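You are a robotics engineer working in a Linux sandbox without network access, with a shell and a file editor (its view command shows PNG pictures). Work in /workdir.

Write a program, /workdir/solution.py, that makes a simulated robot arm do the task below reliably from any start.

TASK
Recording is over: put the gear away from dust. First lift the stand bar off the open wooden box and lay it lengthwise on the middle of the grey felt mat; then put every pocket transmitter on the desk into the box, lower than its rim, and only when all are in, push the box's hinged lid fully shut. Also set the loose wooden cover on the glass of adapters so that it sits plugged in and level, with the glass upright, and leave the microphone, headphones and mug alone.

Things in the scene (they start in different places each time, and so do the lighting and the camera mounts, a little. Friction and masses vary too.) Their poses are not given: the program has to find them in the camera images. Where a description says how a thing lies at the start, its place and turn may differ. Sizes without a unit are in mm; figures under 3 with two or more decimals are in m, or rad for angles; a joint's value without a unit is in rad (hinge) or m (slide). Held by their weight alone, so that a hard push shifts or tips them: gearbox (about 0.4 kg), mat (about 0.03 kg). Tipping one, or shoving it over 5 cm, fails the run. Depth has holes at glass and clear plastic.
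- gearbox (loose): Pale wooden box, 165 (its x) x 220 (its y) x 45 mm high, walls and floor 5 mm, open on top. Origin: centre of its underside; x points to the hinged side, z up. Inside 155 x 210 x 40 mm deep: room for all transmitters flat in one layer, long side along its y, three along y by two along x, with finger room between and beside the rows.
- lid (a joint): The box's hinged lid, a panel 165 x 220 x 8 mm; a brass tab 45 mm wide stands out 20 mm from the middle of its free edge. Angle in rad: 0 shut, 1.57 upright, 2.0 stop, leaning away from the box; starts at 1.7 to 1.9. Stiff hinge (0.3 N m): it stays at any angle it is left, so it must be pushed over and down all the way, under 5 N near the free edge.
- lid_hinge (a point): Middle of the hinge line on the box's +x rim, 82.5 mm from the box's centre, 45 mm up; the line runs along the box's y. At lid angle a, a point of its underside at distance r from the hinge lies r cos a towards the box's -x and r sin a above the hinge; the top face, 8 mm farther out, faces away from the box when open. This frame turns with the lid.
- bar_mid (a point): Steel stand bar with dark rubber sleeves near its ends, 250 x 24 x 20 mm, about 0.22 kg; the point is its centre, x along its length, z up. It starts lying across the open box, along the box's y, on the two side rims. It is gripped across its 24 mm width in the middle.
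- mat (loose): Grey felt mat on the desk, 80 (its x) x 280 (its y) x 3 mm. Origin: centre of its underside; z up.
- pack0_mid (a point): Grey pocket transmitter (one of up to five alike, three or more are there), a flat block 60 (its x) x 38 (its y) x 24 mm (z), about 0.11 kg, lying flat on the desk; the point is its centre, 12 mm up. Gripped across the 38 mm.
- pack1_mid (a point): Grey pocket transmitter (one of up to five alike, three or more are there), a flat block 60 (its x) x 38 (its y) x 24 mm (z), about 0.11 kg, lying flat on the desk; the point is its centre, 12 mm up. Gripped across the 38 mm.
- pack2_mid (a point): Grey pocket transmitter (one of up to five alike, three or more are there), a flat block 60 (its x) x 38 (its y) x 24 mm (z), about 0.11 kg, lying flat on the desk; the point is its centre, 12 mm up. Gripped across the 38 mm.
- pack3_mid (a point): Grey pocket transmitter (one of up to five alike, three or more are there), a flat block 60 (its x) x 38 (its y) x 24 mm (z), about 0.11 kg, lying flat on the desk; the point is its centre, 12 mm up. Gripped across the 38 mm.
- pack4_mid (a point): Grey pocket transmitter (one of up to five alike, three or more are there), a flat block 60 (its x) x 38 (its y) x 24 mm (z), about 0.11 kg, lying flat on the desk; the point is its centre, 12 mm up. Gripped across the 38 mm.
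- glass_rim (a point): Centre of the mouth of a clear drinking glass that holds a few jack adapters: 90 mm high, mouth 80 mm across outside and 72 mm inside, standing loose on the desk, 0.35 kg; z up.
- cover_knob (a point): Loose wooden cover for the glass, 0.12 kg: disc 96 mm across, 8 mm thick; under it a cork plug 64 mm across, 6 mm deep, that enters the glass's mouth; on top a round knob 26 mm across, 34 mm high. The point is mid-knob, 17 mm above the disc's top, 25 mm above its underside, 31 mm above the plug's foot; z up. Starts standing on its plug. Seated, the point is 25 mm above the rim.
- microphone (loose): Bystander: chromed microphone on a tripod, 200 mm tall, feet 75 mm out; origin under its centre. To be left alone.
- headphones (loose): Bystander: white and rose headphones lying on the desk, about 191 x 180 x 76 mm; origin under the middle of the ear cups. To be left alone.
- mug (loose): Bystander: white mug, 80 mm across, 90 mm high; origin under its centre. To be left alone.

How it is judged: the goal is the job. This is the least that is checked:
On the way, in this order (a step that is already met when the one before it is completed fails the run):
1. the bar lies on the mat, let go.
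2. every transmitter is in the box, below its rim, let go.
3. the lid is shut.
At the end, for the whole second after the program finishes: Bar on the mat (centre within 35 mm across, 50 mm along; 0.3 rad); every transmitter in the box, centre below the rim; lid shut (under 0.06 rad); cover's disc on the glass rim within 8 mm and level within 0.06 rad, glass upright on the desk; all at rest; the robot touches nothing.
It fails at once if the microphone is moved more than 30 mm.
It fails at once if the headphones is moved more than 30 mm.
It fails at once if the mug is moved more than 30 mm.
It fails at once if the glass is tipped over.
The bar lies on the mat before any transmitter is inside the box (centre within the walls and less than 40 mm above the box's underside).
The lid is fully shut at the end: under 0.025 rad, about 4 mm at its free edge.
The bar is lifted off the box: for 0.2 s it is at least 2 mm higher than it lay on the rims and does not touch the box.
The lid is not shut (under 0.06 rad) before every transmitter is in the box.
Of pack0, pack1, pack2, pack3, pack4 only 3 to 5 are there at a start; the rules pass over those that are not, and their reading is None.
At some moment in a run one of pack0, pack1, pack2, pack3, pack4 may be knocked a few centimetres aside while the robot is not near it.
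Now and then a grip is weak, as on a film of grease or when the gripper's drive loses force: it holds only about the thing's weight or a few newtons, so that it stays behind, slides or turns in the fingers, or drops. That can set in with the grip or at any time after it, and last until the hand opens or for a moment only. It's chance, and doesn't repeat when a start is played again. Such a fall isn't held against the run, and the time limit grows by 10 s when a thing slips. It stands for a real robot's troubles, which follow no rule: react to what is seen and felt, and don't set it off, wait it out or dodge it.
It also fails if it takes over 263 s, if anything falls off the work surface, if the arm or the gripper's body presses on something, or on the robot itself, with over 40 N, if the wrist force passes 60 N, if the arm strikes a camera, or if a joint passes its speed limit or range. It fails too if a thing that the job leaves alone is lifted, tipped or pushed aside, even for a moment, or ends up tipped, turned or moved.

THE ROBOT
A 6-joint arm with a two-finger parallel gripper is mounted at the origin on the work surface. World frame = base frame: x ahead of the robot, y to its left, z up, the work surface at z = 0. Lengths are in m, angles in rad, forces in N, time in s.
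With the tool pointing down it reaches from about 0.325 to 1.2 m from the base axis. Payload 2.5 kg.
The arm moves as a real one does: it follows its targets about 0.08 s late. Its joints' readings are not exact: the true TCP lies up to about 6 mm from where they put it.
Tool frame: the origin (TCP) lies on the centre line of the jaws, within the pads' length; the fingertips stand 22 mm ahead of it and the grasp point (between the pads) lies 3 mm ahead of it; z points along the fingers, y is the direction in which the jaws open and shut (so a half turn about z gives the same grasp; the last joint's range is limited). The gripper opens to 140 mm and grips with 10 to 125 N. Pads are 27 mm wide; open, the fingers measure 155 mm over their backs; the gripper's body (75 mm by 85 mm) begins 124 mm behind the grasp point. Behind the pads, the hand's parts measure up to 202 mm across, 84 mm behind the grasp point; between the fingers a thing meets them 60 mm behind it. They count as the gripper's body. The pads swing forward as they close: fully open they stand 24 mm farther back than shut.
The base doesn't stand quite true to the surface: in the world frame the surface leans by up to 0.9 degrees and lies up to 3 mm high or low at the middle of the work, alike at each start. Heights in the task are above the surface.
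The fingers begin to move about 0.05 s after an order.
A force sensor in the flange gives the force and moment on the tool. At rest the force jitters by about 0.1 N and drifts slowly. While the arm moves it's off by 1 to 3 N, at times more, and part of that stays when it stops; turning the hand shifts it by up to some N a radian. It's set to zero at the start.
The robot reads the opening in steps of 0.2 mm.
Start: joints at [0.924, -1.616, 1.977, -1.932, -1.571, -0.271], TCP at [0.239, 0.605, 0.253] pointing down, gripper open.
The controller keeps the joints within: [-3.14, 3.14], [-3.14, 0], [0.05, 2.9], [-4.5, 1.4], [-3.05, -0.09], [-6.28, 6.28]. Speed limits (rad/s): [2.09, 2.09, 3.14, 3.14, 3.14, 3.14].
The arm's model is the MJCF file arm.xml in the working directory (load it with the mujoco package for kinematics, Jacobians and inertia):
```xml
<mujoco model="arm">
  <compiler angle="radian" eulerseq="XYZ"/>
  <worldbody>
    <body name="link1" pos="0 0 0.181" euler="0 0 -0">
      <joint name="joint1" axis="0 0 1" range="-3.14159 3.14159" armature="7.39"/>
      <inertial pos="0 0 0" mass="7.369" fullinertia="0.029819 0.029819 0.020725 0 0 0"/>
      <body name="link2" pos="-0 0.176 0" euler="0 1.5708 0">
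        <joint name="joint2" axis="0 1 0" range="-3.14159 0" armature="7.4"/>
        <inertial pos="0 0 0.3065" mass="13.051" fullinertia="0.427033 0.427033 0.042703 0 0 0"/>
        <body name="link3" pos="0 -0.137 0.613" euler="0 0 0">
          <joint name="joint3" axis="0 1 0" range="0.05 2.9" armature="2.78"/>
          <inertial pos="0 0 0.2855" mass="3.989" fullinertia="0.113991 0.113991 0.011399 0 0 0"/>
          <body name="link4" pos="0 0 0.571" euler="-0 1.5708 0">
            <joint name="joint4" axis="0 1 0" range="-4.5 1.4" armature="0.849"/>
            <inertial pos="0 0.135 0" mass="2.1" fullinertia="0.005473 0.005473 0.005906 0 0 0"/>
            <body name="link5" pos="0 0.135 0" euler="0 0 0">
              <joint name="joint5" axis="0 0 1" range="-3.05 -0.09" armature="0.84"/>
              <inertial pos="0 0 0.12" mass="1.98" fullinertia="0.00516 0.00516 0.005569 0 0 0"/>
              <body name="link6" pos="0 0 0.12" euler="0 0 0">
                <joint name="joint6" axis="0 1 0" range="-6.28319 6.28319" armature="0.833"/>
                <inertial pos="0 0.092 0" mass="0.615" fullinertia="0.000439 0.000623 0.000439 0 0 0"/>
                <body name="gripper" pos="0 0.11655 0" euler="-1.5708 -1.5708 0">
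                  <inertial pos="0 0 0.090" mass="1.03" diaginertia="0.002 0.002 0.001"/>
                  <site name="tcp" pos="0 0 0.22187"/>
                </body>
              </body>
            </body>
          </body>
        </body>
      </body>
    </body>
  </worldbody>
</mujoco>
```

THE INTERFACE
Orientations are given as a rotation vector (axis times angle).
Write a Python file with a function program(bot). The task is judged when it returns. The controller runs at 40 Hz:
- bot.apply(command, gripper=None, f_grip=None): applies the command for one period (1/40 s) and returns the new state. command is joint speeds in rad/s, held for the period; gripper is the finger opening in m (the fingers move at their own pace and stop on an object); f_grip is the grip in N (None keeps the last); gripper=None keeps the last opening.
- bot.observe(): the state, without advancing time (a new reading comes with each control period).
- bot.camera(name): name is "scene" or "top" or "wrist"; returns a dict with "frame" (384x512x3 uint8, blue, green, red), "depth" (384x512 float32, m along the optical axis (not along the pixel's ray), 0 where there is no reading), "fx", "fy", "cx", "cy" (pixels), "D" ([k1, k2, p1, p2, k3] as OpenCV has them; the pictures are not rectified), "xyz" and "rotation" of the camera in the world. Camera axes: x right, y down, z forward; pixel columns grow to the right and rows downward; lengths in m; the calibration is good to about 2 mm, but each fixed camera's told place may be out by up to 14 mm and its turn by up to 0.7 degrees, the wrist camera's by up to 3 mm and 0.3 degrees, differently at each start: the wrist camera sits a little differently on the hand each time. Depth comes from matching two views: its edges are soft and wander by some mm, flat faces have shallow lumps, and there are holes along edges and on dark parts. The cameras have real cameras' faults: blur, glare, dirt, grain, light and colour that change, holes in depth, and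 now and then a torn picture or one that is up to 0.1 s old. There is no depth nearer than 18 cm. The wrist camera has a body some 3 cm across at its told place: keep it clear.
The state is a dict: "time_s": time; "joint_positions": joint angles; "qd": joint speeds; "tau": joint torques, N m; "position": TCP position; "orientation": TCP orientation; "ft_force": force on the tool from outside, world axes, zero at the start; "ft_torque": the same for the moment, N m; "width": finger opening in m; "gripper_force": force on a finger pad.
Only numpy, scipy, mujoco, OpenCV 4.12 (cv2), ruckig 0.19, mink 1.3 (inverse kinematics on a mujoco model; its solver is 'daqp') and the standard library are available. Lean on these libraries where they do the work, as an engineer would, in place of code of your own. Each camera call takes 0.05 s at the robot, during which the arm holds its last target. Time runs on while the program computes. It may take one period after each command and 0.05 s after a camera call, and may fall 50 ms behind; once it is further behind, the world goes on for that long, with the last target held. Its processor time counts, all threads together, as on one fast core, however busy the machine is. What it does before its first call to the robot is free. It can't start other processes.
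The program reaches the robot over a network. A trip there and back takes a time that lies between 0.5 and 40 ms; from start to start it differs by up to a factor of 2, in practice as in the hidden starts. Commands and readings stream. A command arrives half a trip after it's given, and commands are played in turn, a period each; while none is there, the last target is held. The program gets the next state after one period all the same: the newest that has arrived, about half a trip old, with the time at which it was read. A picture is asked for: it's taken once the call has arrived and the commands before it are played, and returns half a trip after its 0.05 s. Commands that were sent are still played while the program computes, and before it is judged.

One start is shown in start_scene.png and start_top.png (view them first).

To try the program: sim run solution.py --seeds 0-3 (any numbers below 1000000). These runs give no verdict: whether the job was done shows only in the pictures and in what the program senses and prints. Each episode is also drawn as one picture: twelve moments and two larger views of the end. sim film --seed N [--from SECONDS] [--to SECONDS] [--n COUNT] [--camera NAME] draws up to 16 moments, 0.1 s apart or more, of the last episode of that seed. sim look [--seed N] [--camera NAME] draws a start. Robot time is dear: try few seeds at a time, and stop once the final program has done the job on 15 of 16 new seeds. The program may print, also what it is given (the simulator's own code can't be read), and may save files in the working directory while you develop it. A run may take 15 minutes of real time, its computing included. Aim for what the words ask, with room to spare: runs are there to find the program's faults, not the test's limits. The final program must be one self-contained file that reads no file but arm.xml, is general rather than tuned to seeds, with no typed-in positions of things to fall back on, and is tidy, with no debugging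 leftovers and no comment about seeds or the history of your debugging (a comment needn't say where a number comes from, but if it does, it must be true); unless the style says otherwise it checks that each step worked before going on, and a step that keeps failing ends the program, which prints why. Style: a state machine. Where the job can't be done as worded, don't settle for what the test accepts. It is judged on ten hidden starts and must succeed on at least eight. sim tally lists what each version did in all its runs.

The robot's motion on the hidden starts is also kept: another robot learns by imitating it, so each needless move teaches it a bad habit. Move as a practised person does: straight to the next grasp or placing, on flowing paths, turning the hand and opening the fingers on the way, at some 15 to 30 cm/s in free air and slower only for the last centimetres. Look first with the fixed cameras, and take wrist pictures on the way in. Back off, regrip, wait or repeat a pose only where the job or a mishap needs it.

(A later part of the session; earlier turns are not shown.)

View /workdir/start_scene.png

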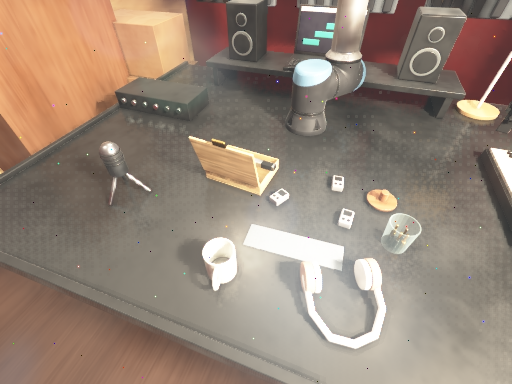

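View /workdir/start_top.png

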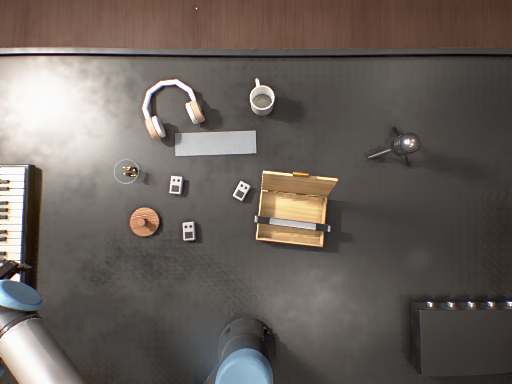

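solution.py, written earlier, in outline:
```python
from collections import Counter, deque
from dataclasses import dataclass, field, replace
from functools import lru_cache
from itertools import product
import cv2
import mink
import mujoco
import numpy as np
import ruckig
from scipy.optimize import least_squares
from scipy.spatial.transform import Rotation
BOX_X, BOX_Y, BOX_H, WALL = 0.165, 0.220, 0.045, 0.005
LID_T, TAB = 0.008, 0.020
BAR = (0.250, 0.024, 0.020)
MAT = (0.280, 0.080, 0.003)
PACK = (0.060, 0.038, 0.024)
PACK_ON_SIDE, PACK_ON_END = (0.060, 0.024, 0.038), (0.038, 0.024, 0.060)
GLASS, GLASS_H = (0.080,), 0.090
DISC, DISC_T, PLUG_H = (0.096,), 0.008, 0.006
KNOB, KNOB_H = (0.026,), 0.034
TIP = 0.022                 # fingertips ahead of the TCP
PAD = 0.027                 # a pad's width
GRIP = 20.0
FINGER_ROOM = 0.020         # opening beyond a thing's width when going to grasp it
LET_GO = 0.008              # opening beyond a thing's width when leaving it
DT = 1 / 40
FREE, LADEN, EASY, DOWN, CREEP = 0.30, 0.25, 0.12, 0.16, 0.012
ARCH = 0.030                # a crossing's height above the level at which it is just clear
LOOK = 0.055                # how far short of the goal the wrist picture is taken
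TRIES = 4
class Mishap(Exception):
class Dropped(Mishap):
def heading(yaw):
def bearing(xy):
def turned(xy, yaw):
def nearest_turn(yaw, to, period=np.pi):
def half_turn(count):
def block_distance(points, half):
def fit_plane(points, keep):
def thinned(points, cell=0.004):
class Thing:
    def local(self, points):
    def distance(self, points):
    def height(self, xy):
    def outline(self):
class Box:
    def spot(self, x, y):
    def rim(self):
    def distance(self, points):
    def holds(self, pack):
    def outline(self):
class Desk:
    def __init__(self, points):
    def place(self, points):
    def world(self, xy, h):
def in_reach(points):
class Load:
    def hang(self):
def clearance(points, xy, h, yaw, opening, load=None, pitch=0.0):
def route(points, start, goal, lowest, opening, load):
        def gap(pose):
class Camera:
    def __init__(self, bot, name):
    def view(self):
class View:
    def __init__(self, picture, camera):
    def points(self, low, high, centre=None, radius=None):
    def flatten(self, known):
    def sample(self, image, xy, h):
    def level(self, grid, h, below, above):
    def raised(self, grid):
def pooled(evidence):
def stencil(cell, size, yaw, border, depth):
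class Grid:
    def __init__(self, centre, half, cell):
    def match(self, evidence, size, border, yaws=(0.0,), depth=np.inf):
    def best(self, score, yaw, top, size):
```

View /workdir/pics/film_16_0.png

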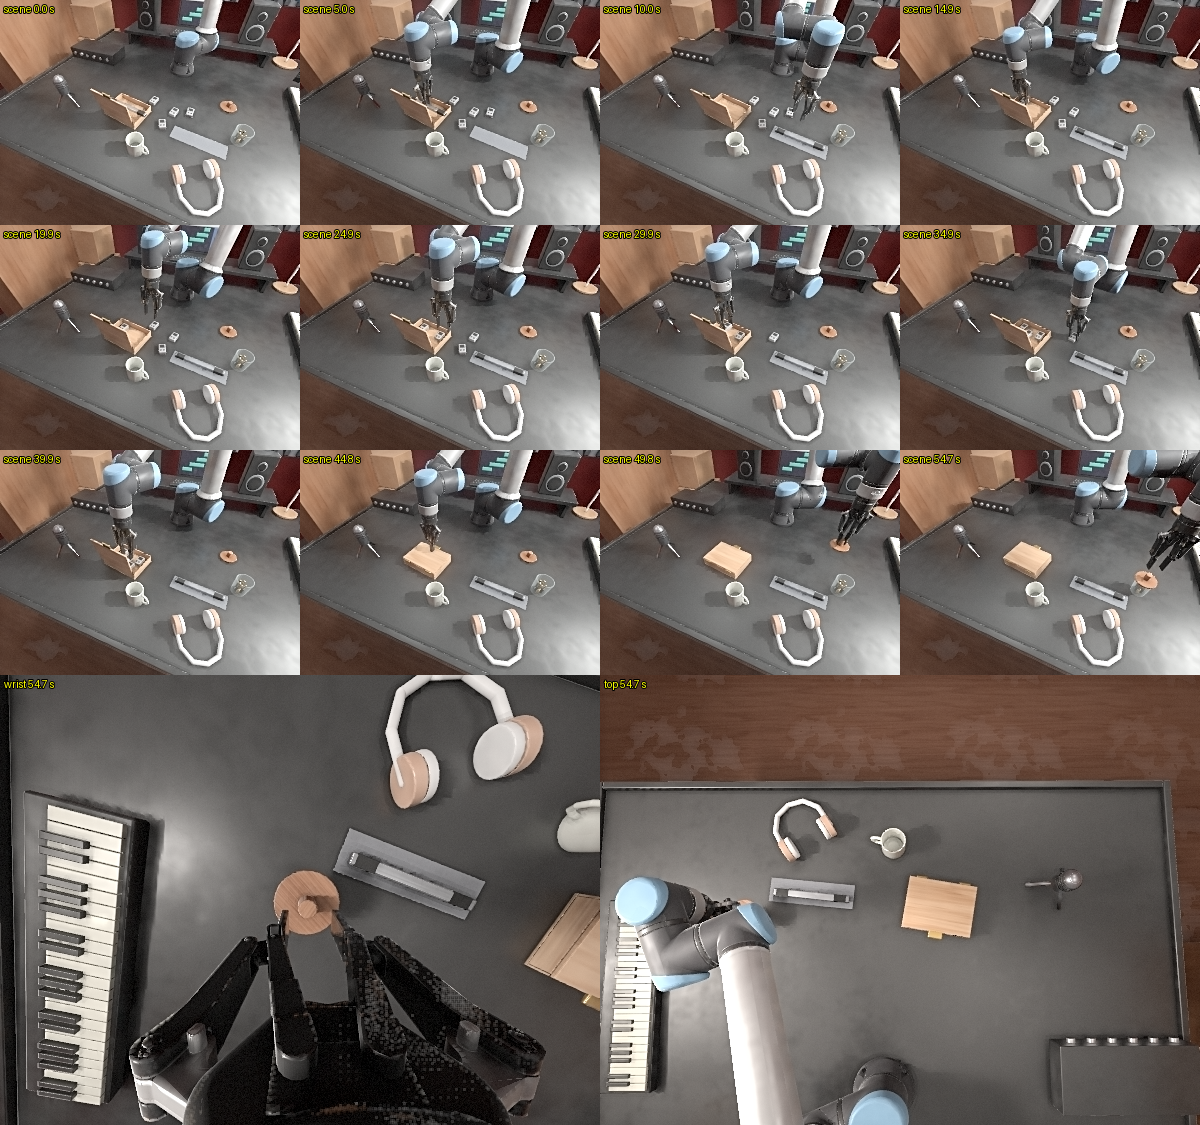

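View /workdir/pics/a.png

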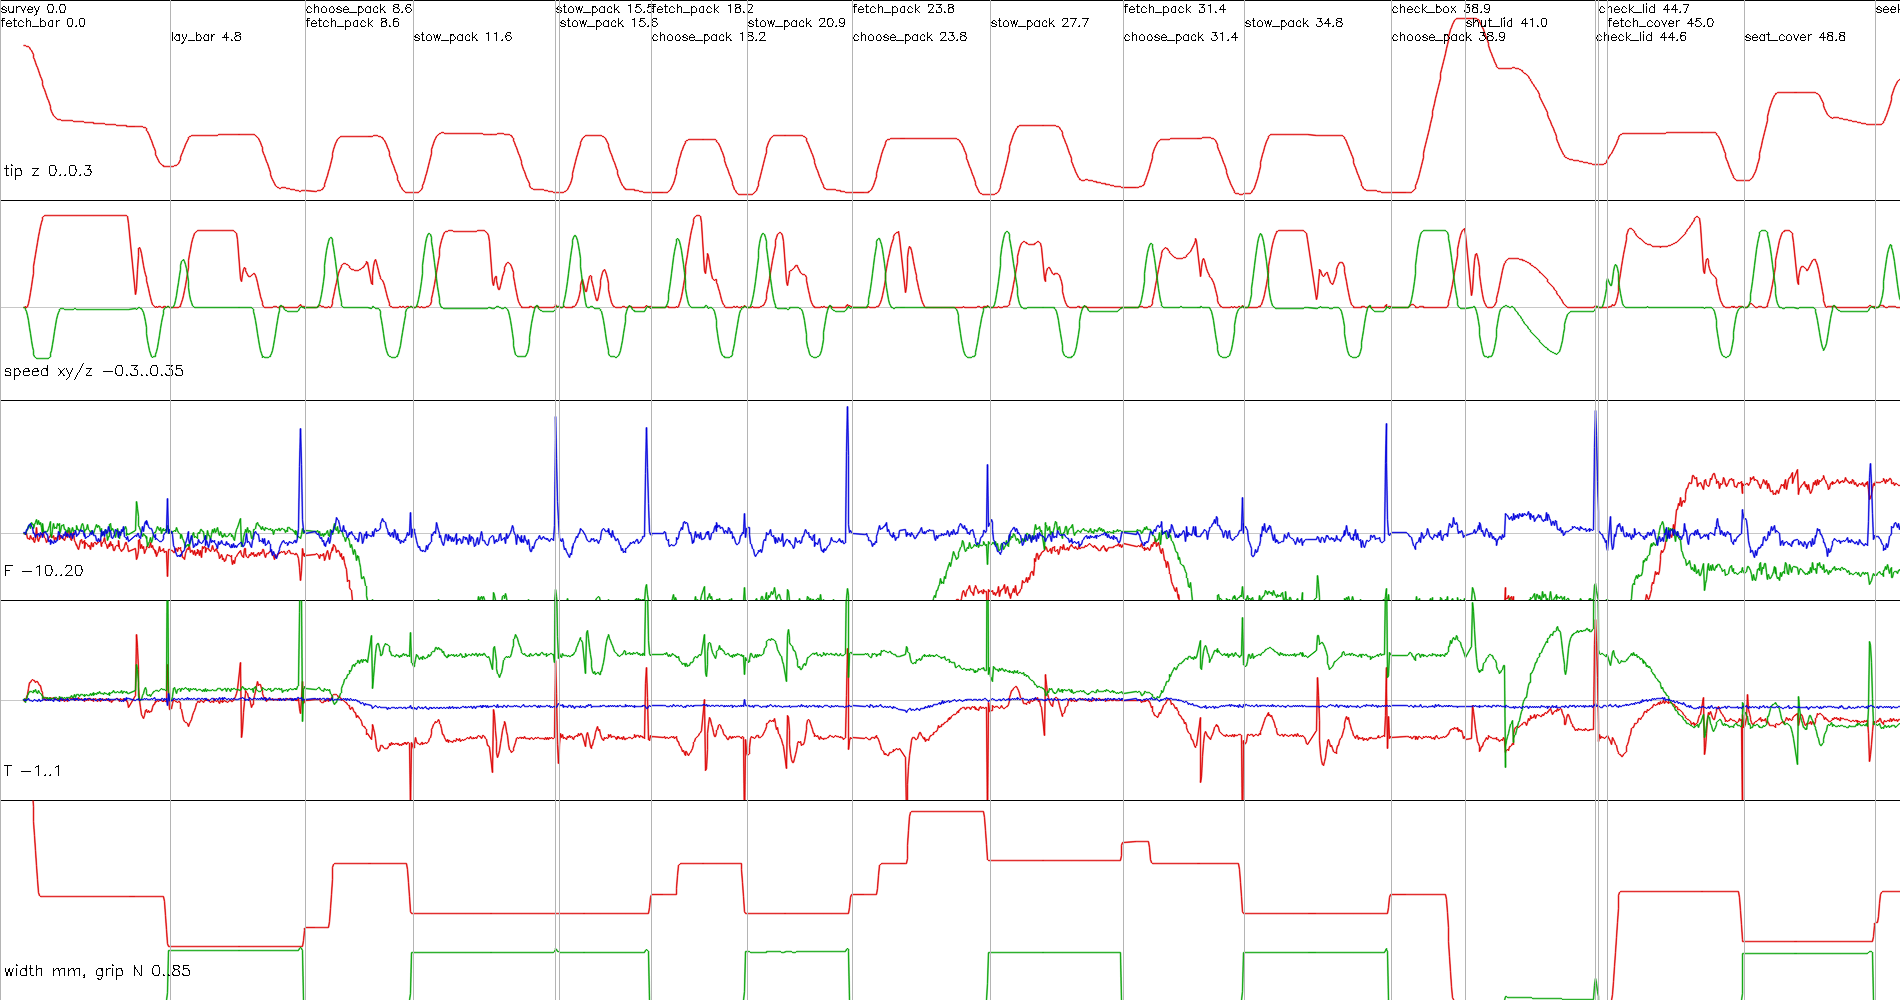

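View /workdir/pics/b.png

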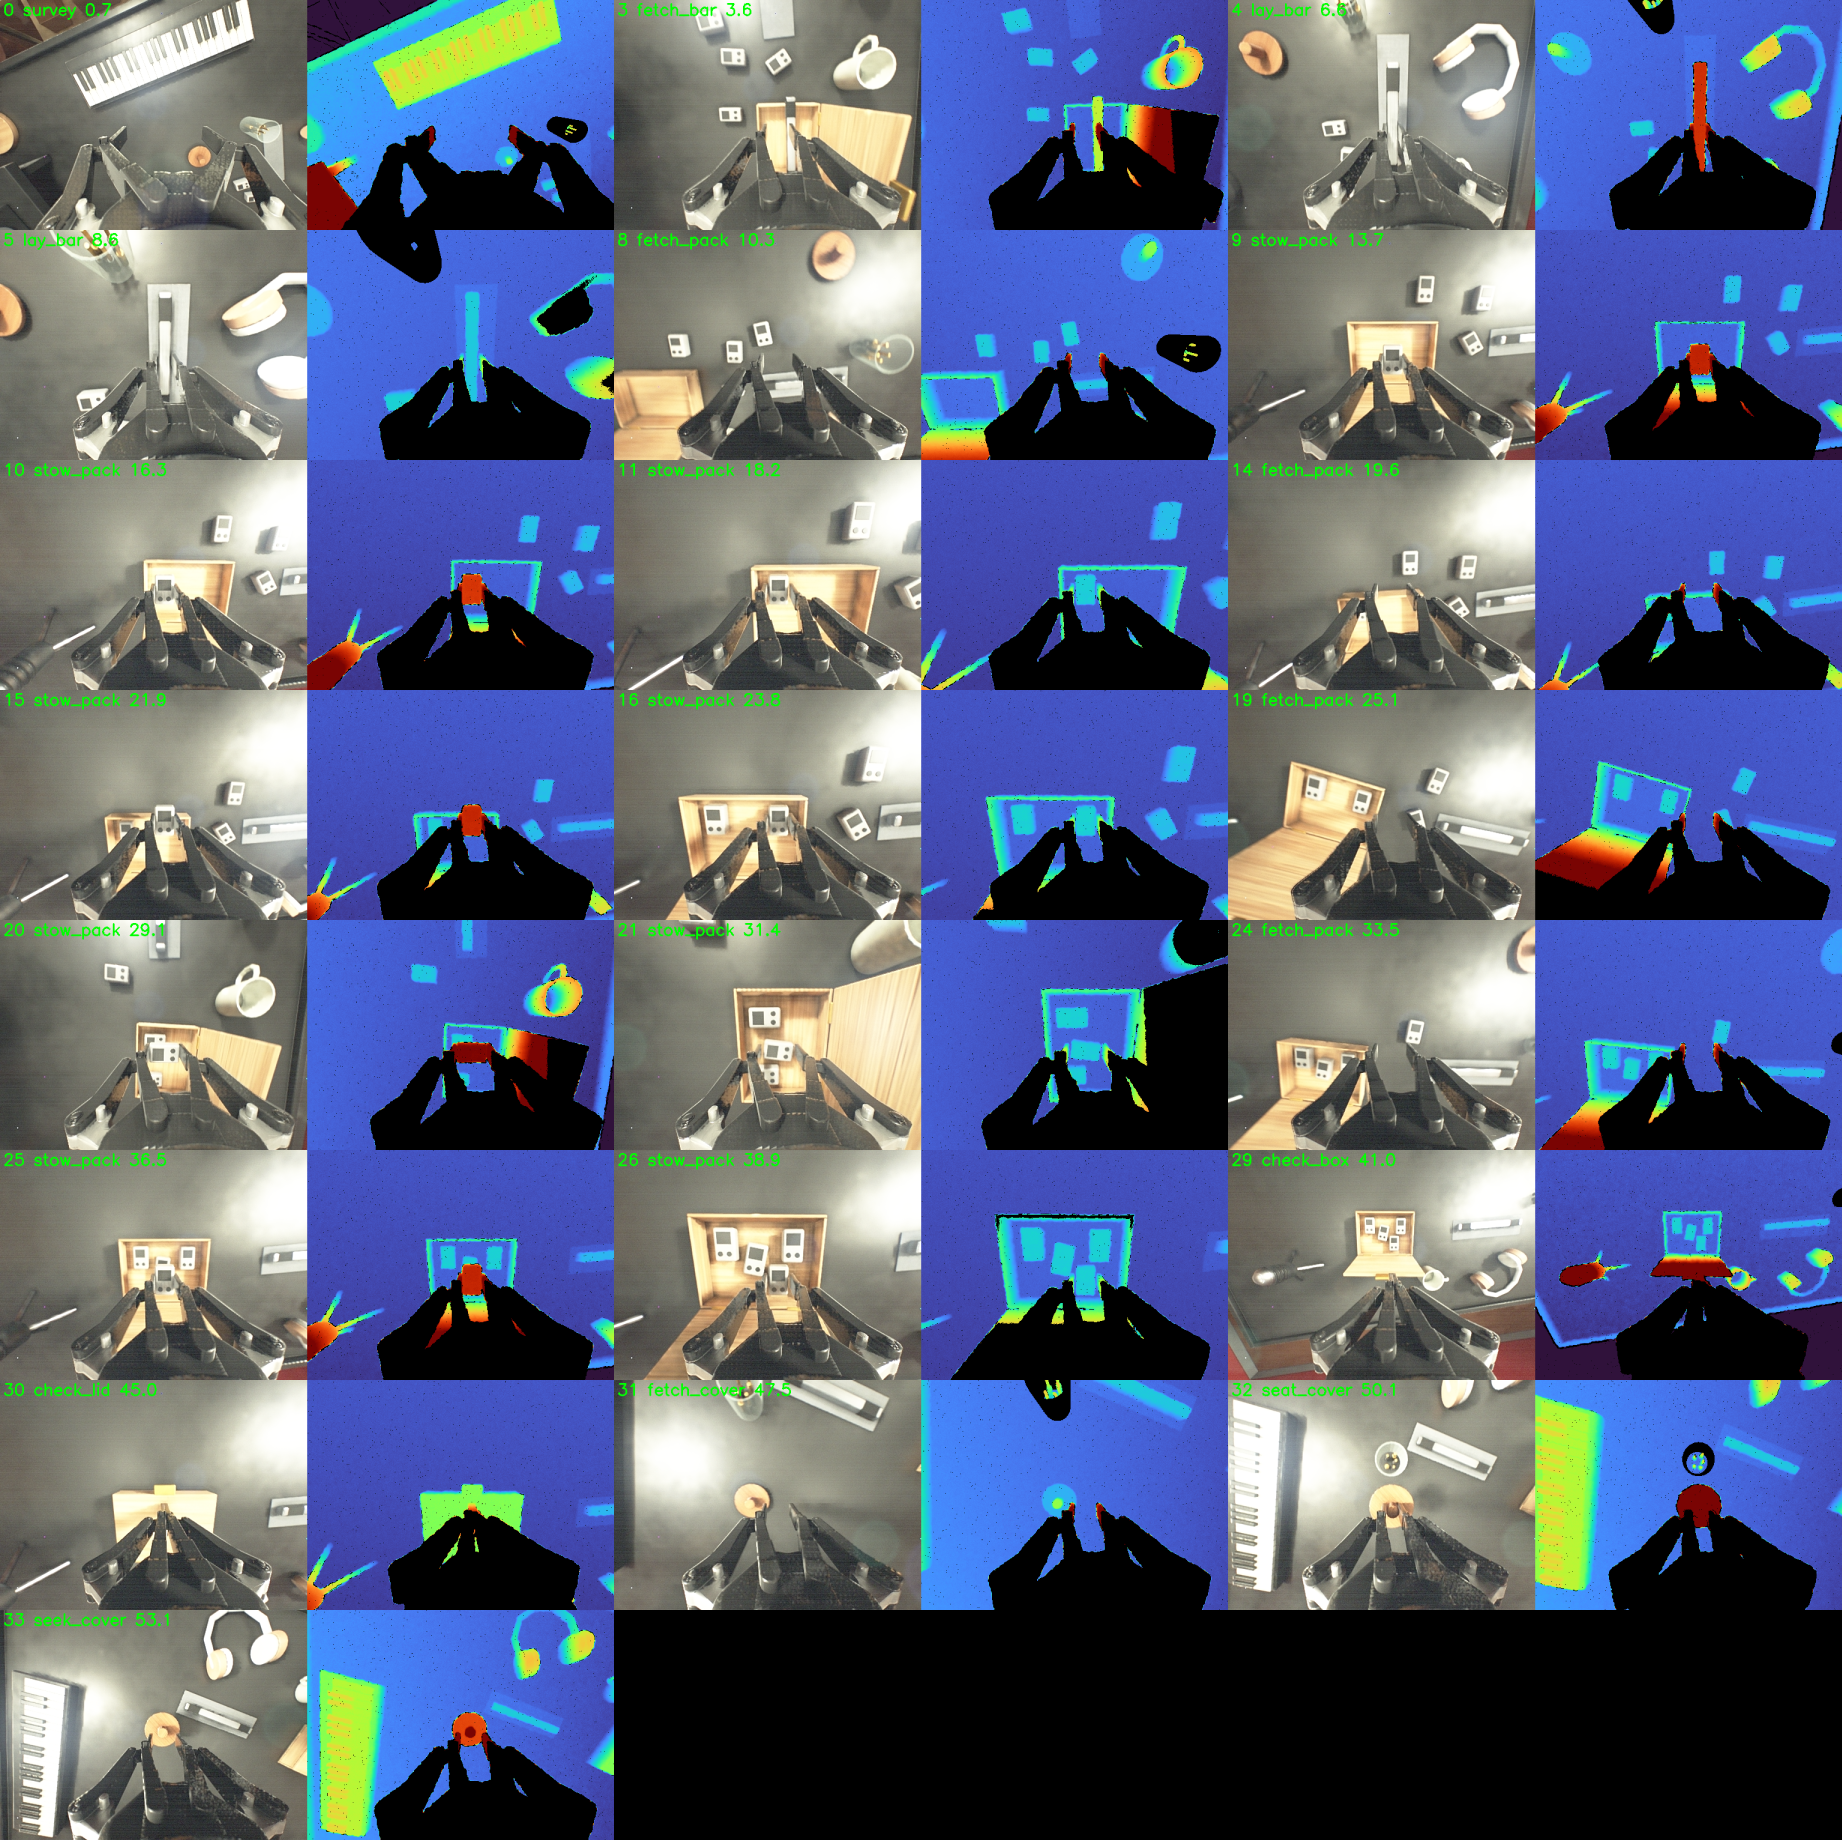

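```bash
cd /workdir; cat > dev/rp.py <<'E'
import sys,pickle,time; sys.path.insert(0,'.')
import solution as S
from solution import *
cv2.setNumThreads(1)
np.set_printoptions(precision=4,suppress=True,linewidth=200)
class FB:
    def __init__(s,d): s.d=d; s.i=0; s.st=d['log'][0][3]
    def observe(s): return s.st
    def camera(s,n): s.i+=1; assert s.d['pics'][s.i-1][1]==n; return s.d['pics'][s.i-1][3]
def restore(key,pic):
    "job as at the start of the state in which picture `pic` was taken, arm as at the picture"
    d=pickle.load(open(f'data/run{key}.pkl','rb')); b=FB(d); j=Job(b); j.look()
    e=[e for e in d['ev'] if e[3]<=pic][-1]; snap=pickle.loads(e[4])
    mk=lambda k,v: None if v is None else {'box':Box,'load':Load}.get(k,Thing)(**v)
    for k,v in snap.items():
        setattr(j,k,v if k in('total','clutter','mount') else [mk(k,x) for x in v] if isinstance(v,list) else mk(k,v))
    for c,s in zip(j.fixed,e[5]): c.shift=s
    j.aligned=pic>3; l=d['log'][d['pics'][pic][2]-1]; j.arm.state=l[3]; j.arm.restart(l[4]); b.i=pic
    if j.load: j.arm.held=l[3]['width']
    return j
def draw(pts,fn='pics/a.png'):
    im=np.zeros((450,750,3),'u1')
    for p in pts[np.argsort(pts[:,2])]: cv2.circle(im,(int(375-p[1]*500),int(500-p[0]*500)),1,cv2.applyColorMap(np.uint8([[min(255,p[2]*1200)]]),cv2.COLORMAP_TURBO)[0,0].tolist(),-1)
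    return im
E
cat > /tmp/a.py <<'E'
import sys; sys.path.insert(0,'dev')
from rp import *
j=restore('89621',15); o=j.obstacles(); print(j.load,j.box,j.stowed)
for x in(.035,-.035):
  print([j.slot_gap(o,(j.box.spot(x,y),j.box.yaw+np.pi),j.load) for y in(-.062,0,.062)])
v=j.look(); j.refit_box(v); j.measure_load(v); print(j.box,j.load)
cv2.imwrite('pics/a.png',cv2.resize(draw(o),None,fx=2,fy=2))
E
python /tmp/a.py
```

View /workdir/pics/a.png

```text
Load(length=0.06, width=0.038, thickness=0.024, below=0.005000000000000001, offset=array([0, 0]), tilt=0.0) Box(xy=array([ 0.5779, -0.1857]), yaw=np.float64(-0.19685061628731138), lid=np.float64(1.4025844842378266)) [Thing(xy=array([ 0.5299, -0.2395]), yaw=np.float64(2.983894677425575), top=np.float64(0.029431155702483135), size=(0.06, 0.038, 0.024), score=0.9940652818991098, slope=array([-0.0039,  0.0045]))]
[np.float64(-0.03347264427592956), np.float64(-0.033472644275929525), np.float64(-0.03347264427592958)]
[np.float64(-0.01185581138698242), np.float64(0.011586170980140226), np.float64(0.014499999999999992)]
Box(xy=array([ 0.5786, -0.1858]), yaw=np.float64(-0.18596135165634858), lid=np.float64(1.4760602595941563)) Load(length=0.06, width=0.038, thickness=0.024, below=np.float64(0.004738971046267679), offset=array([0, 0]), tilt=0.0)
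```

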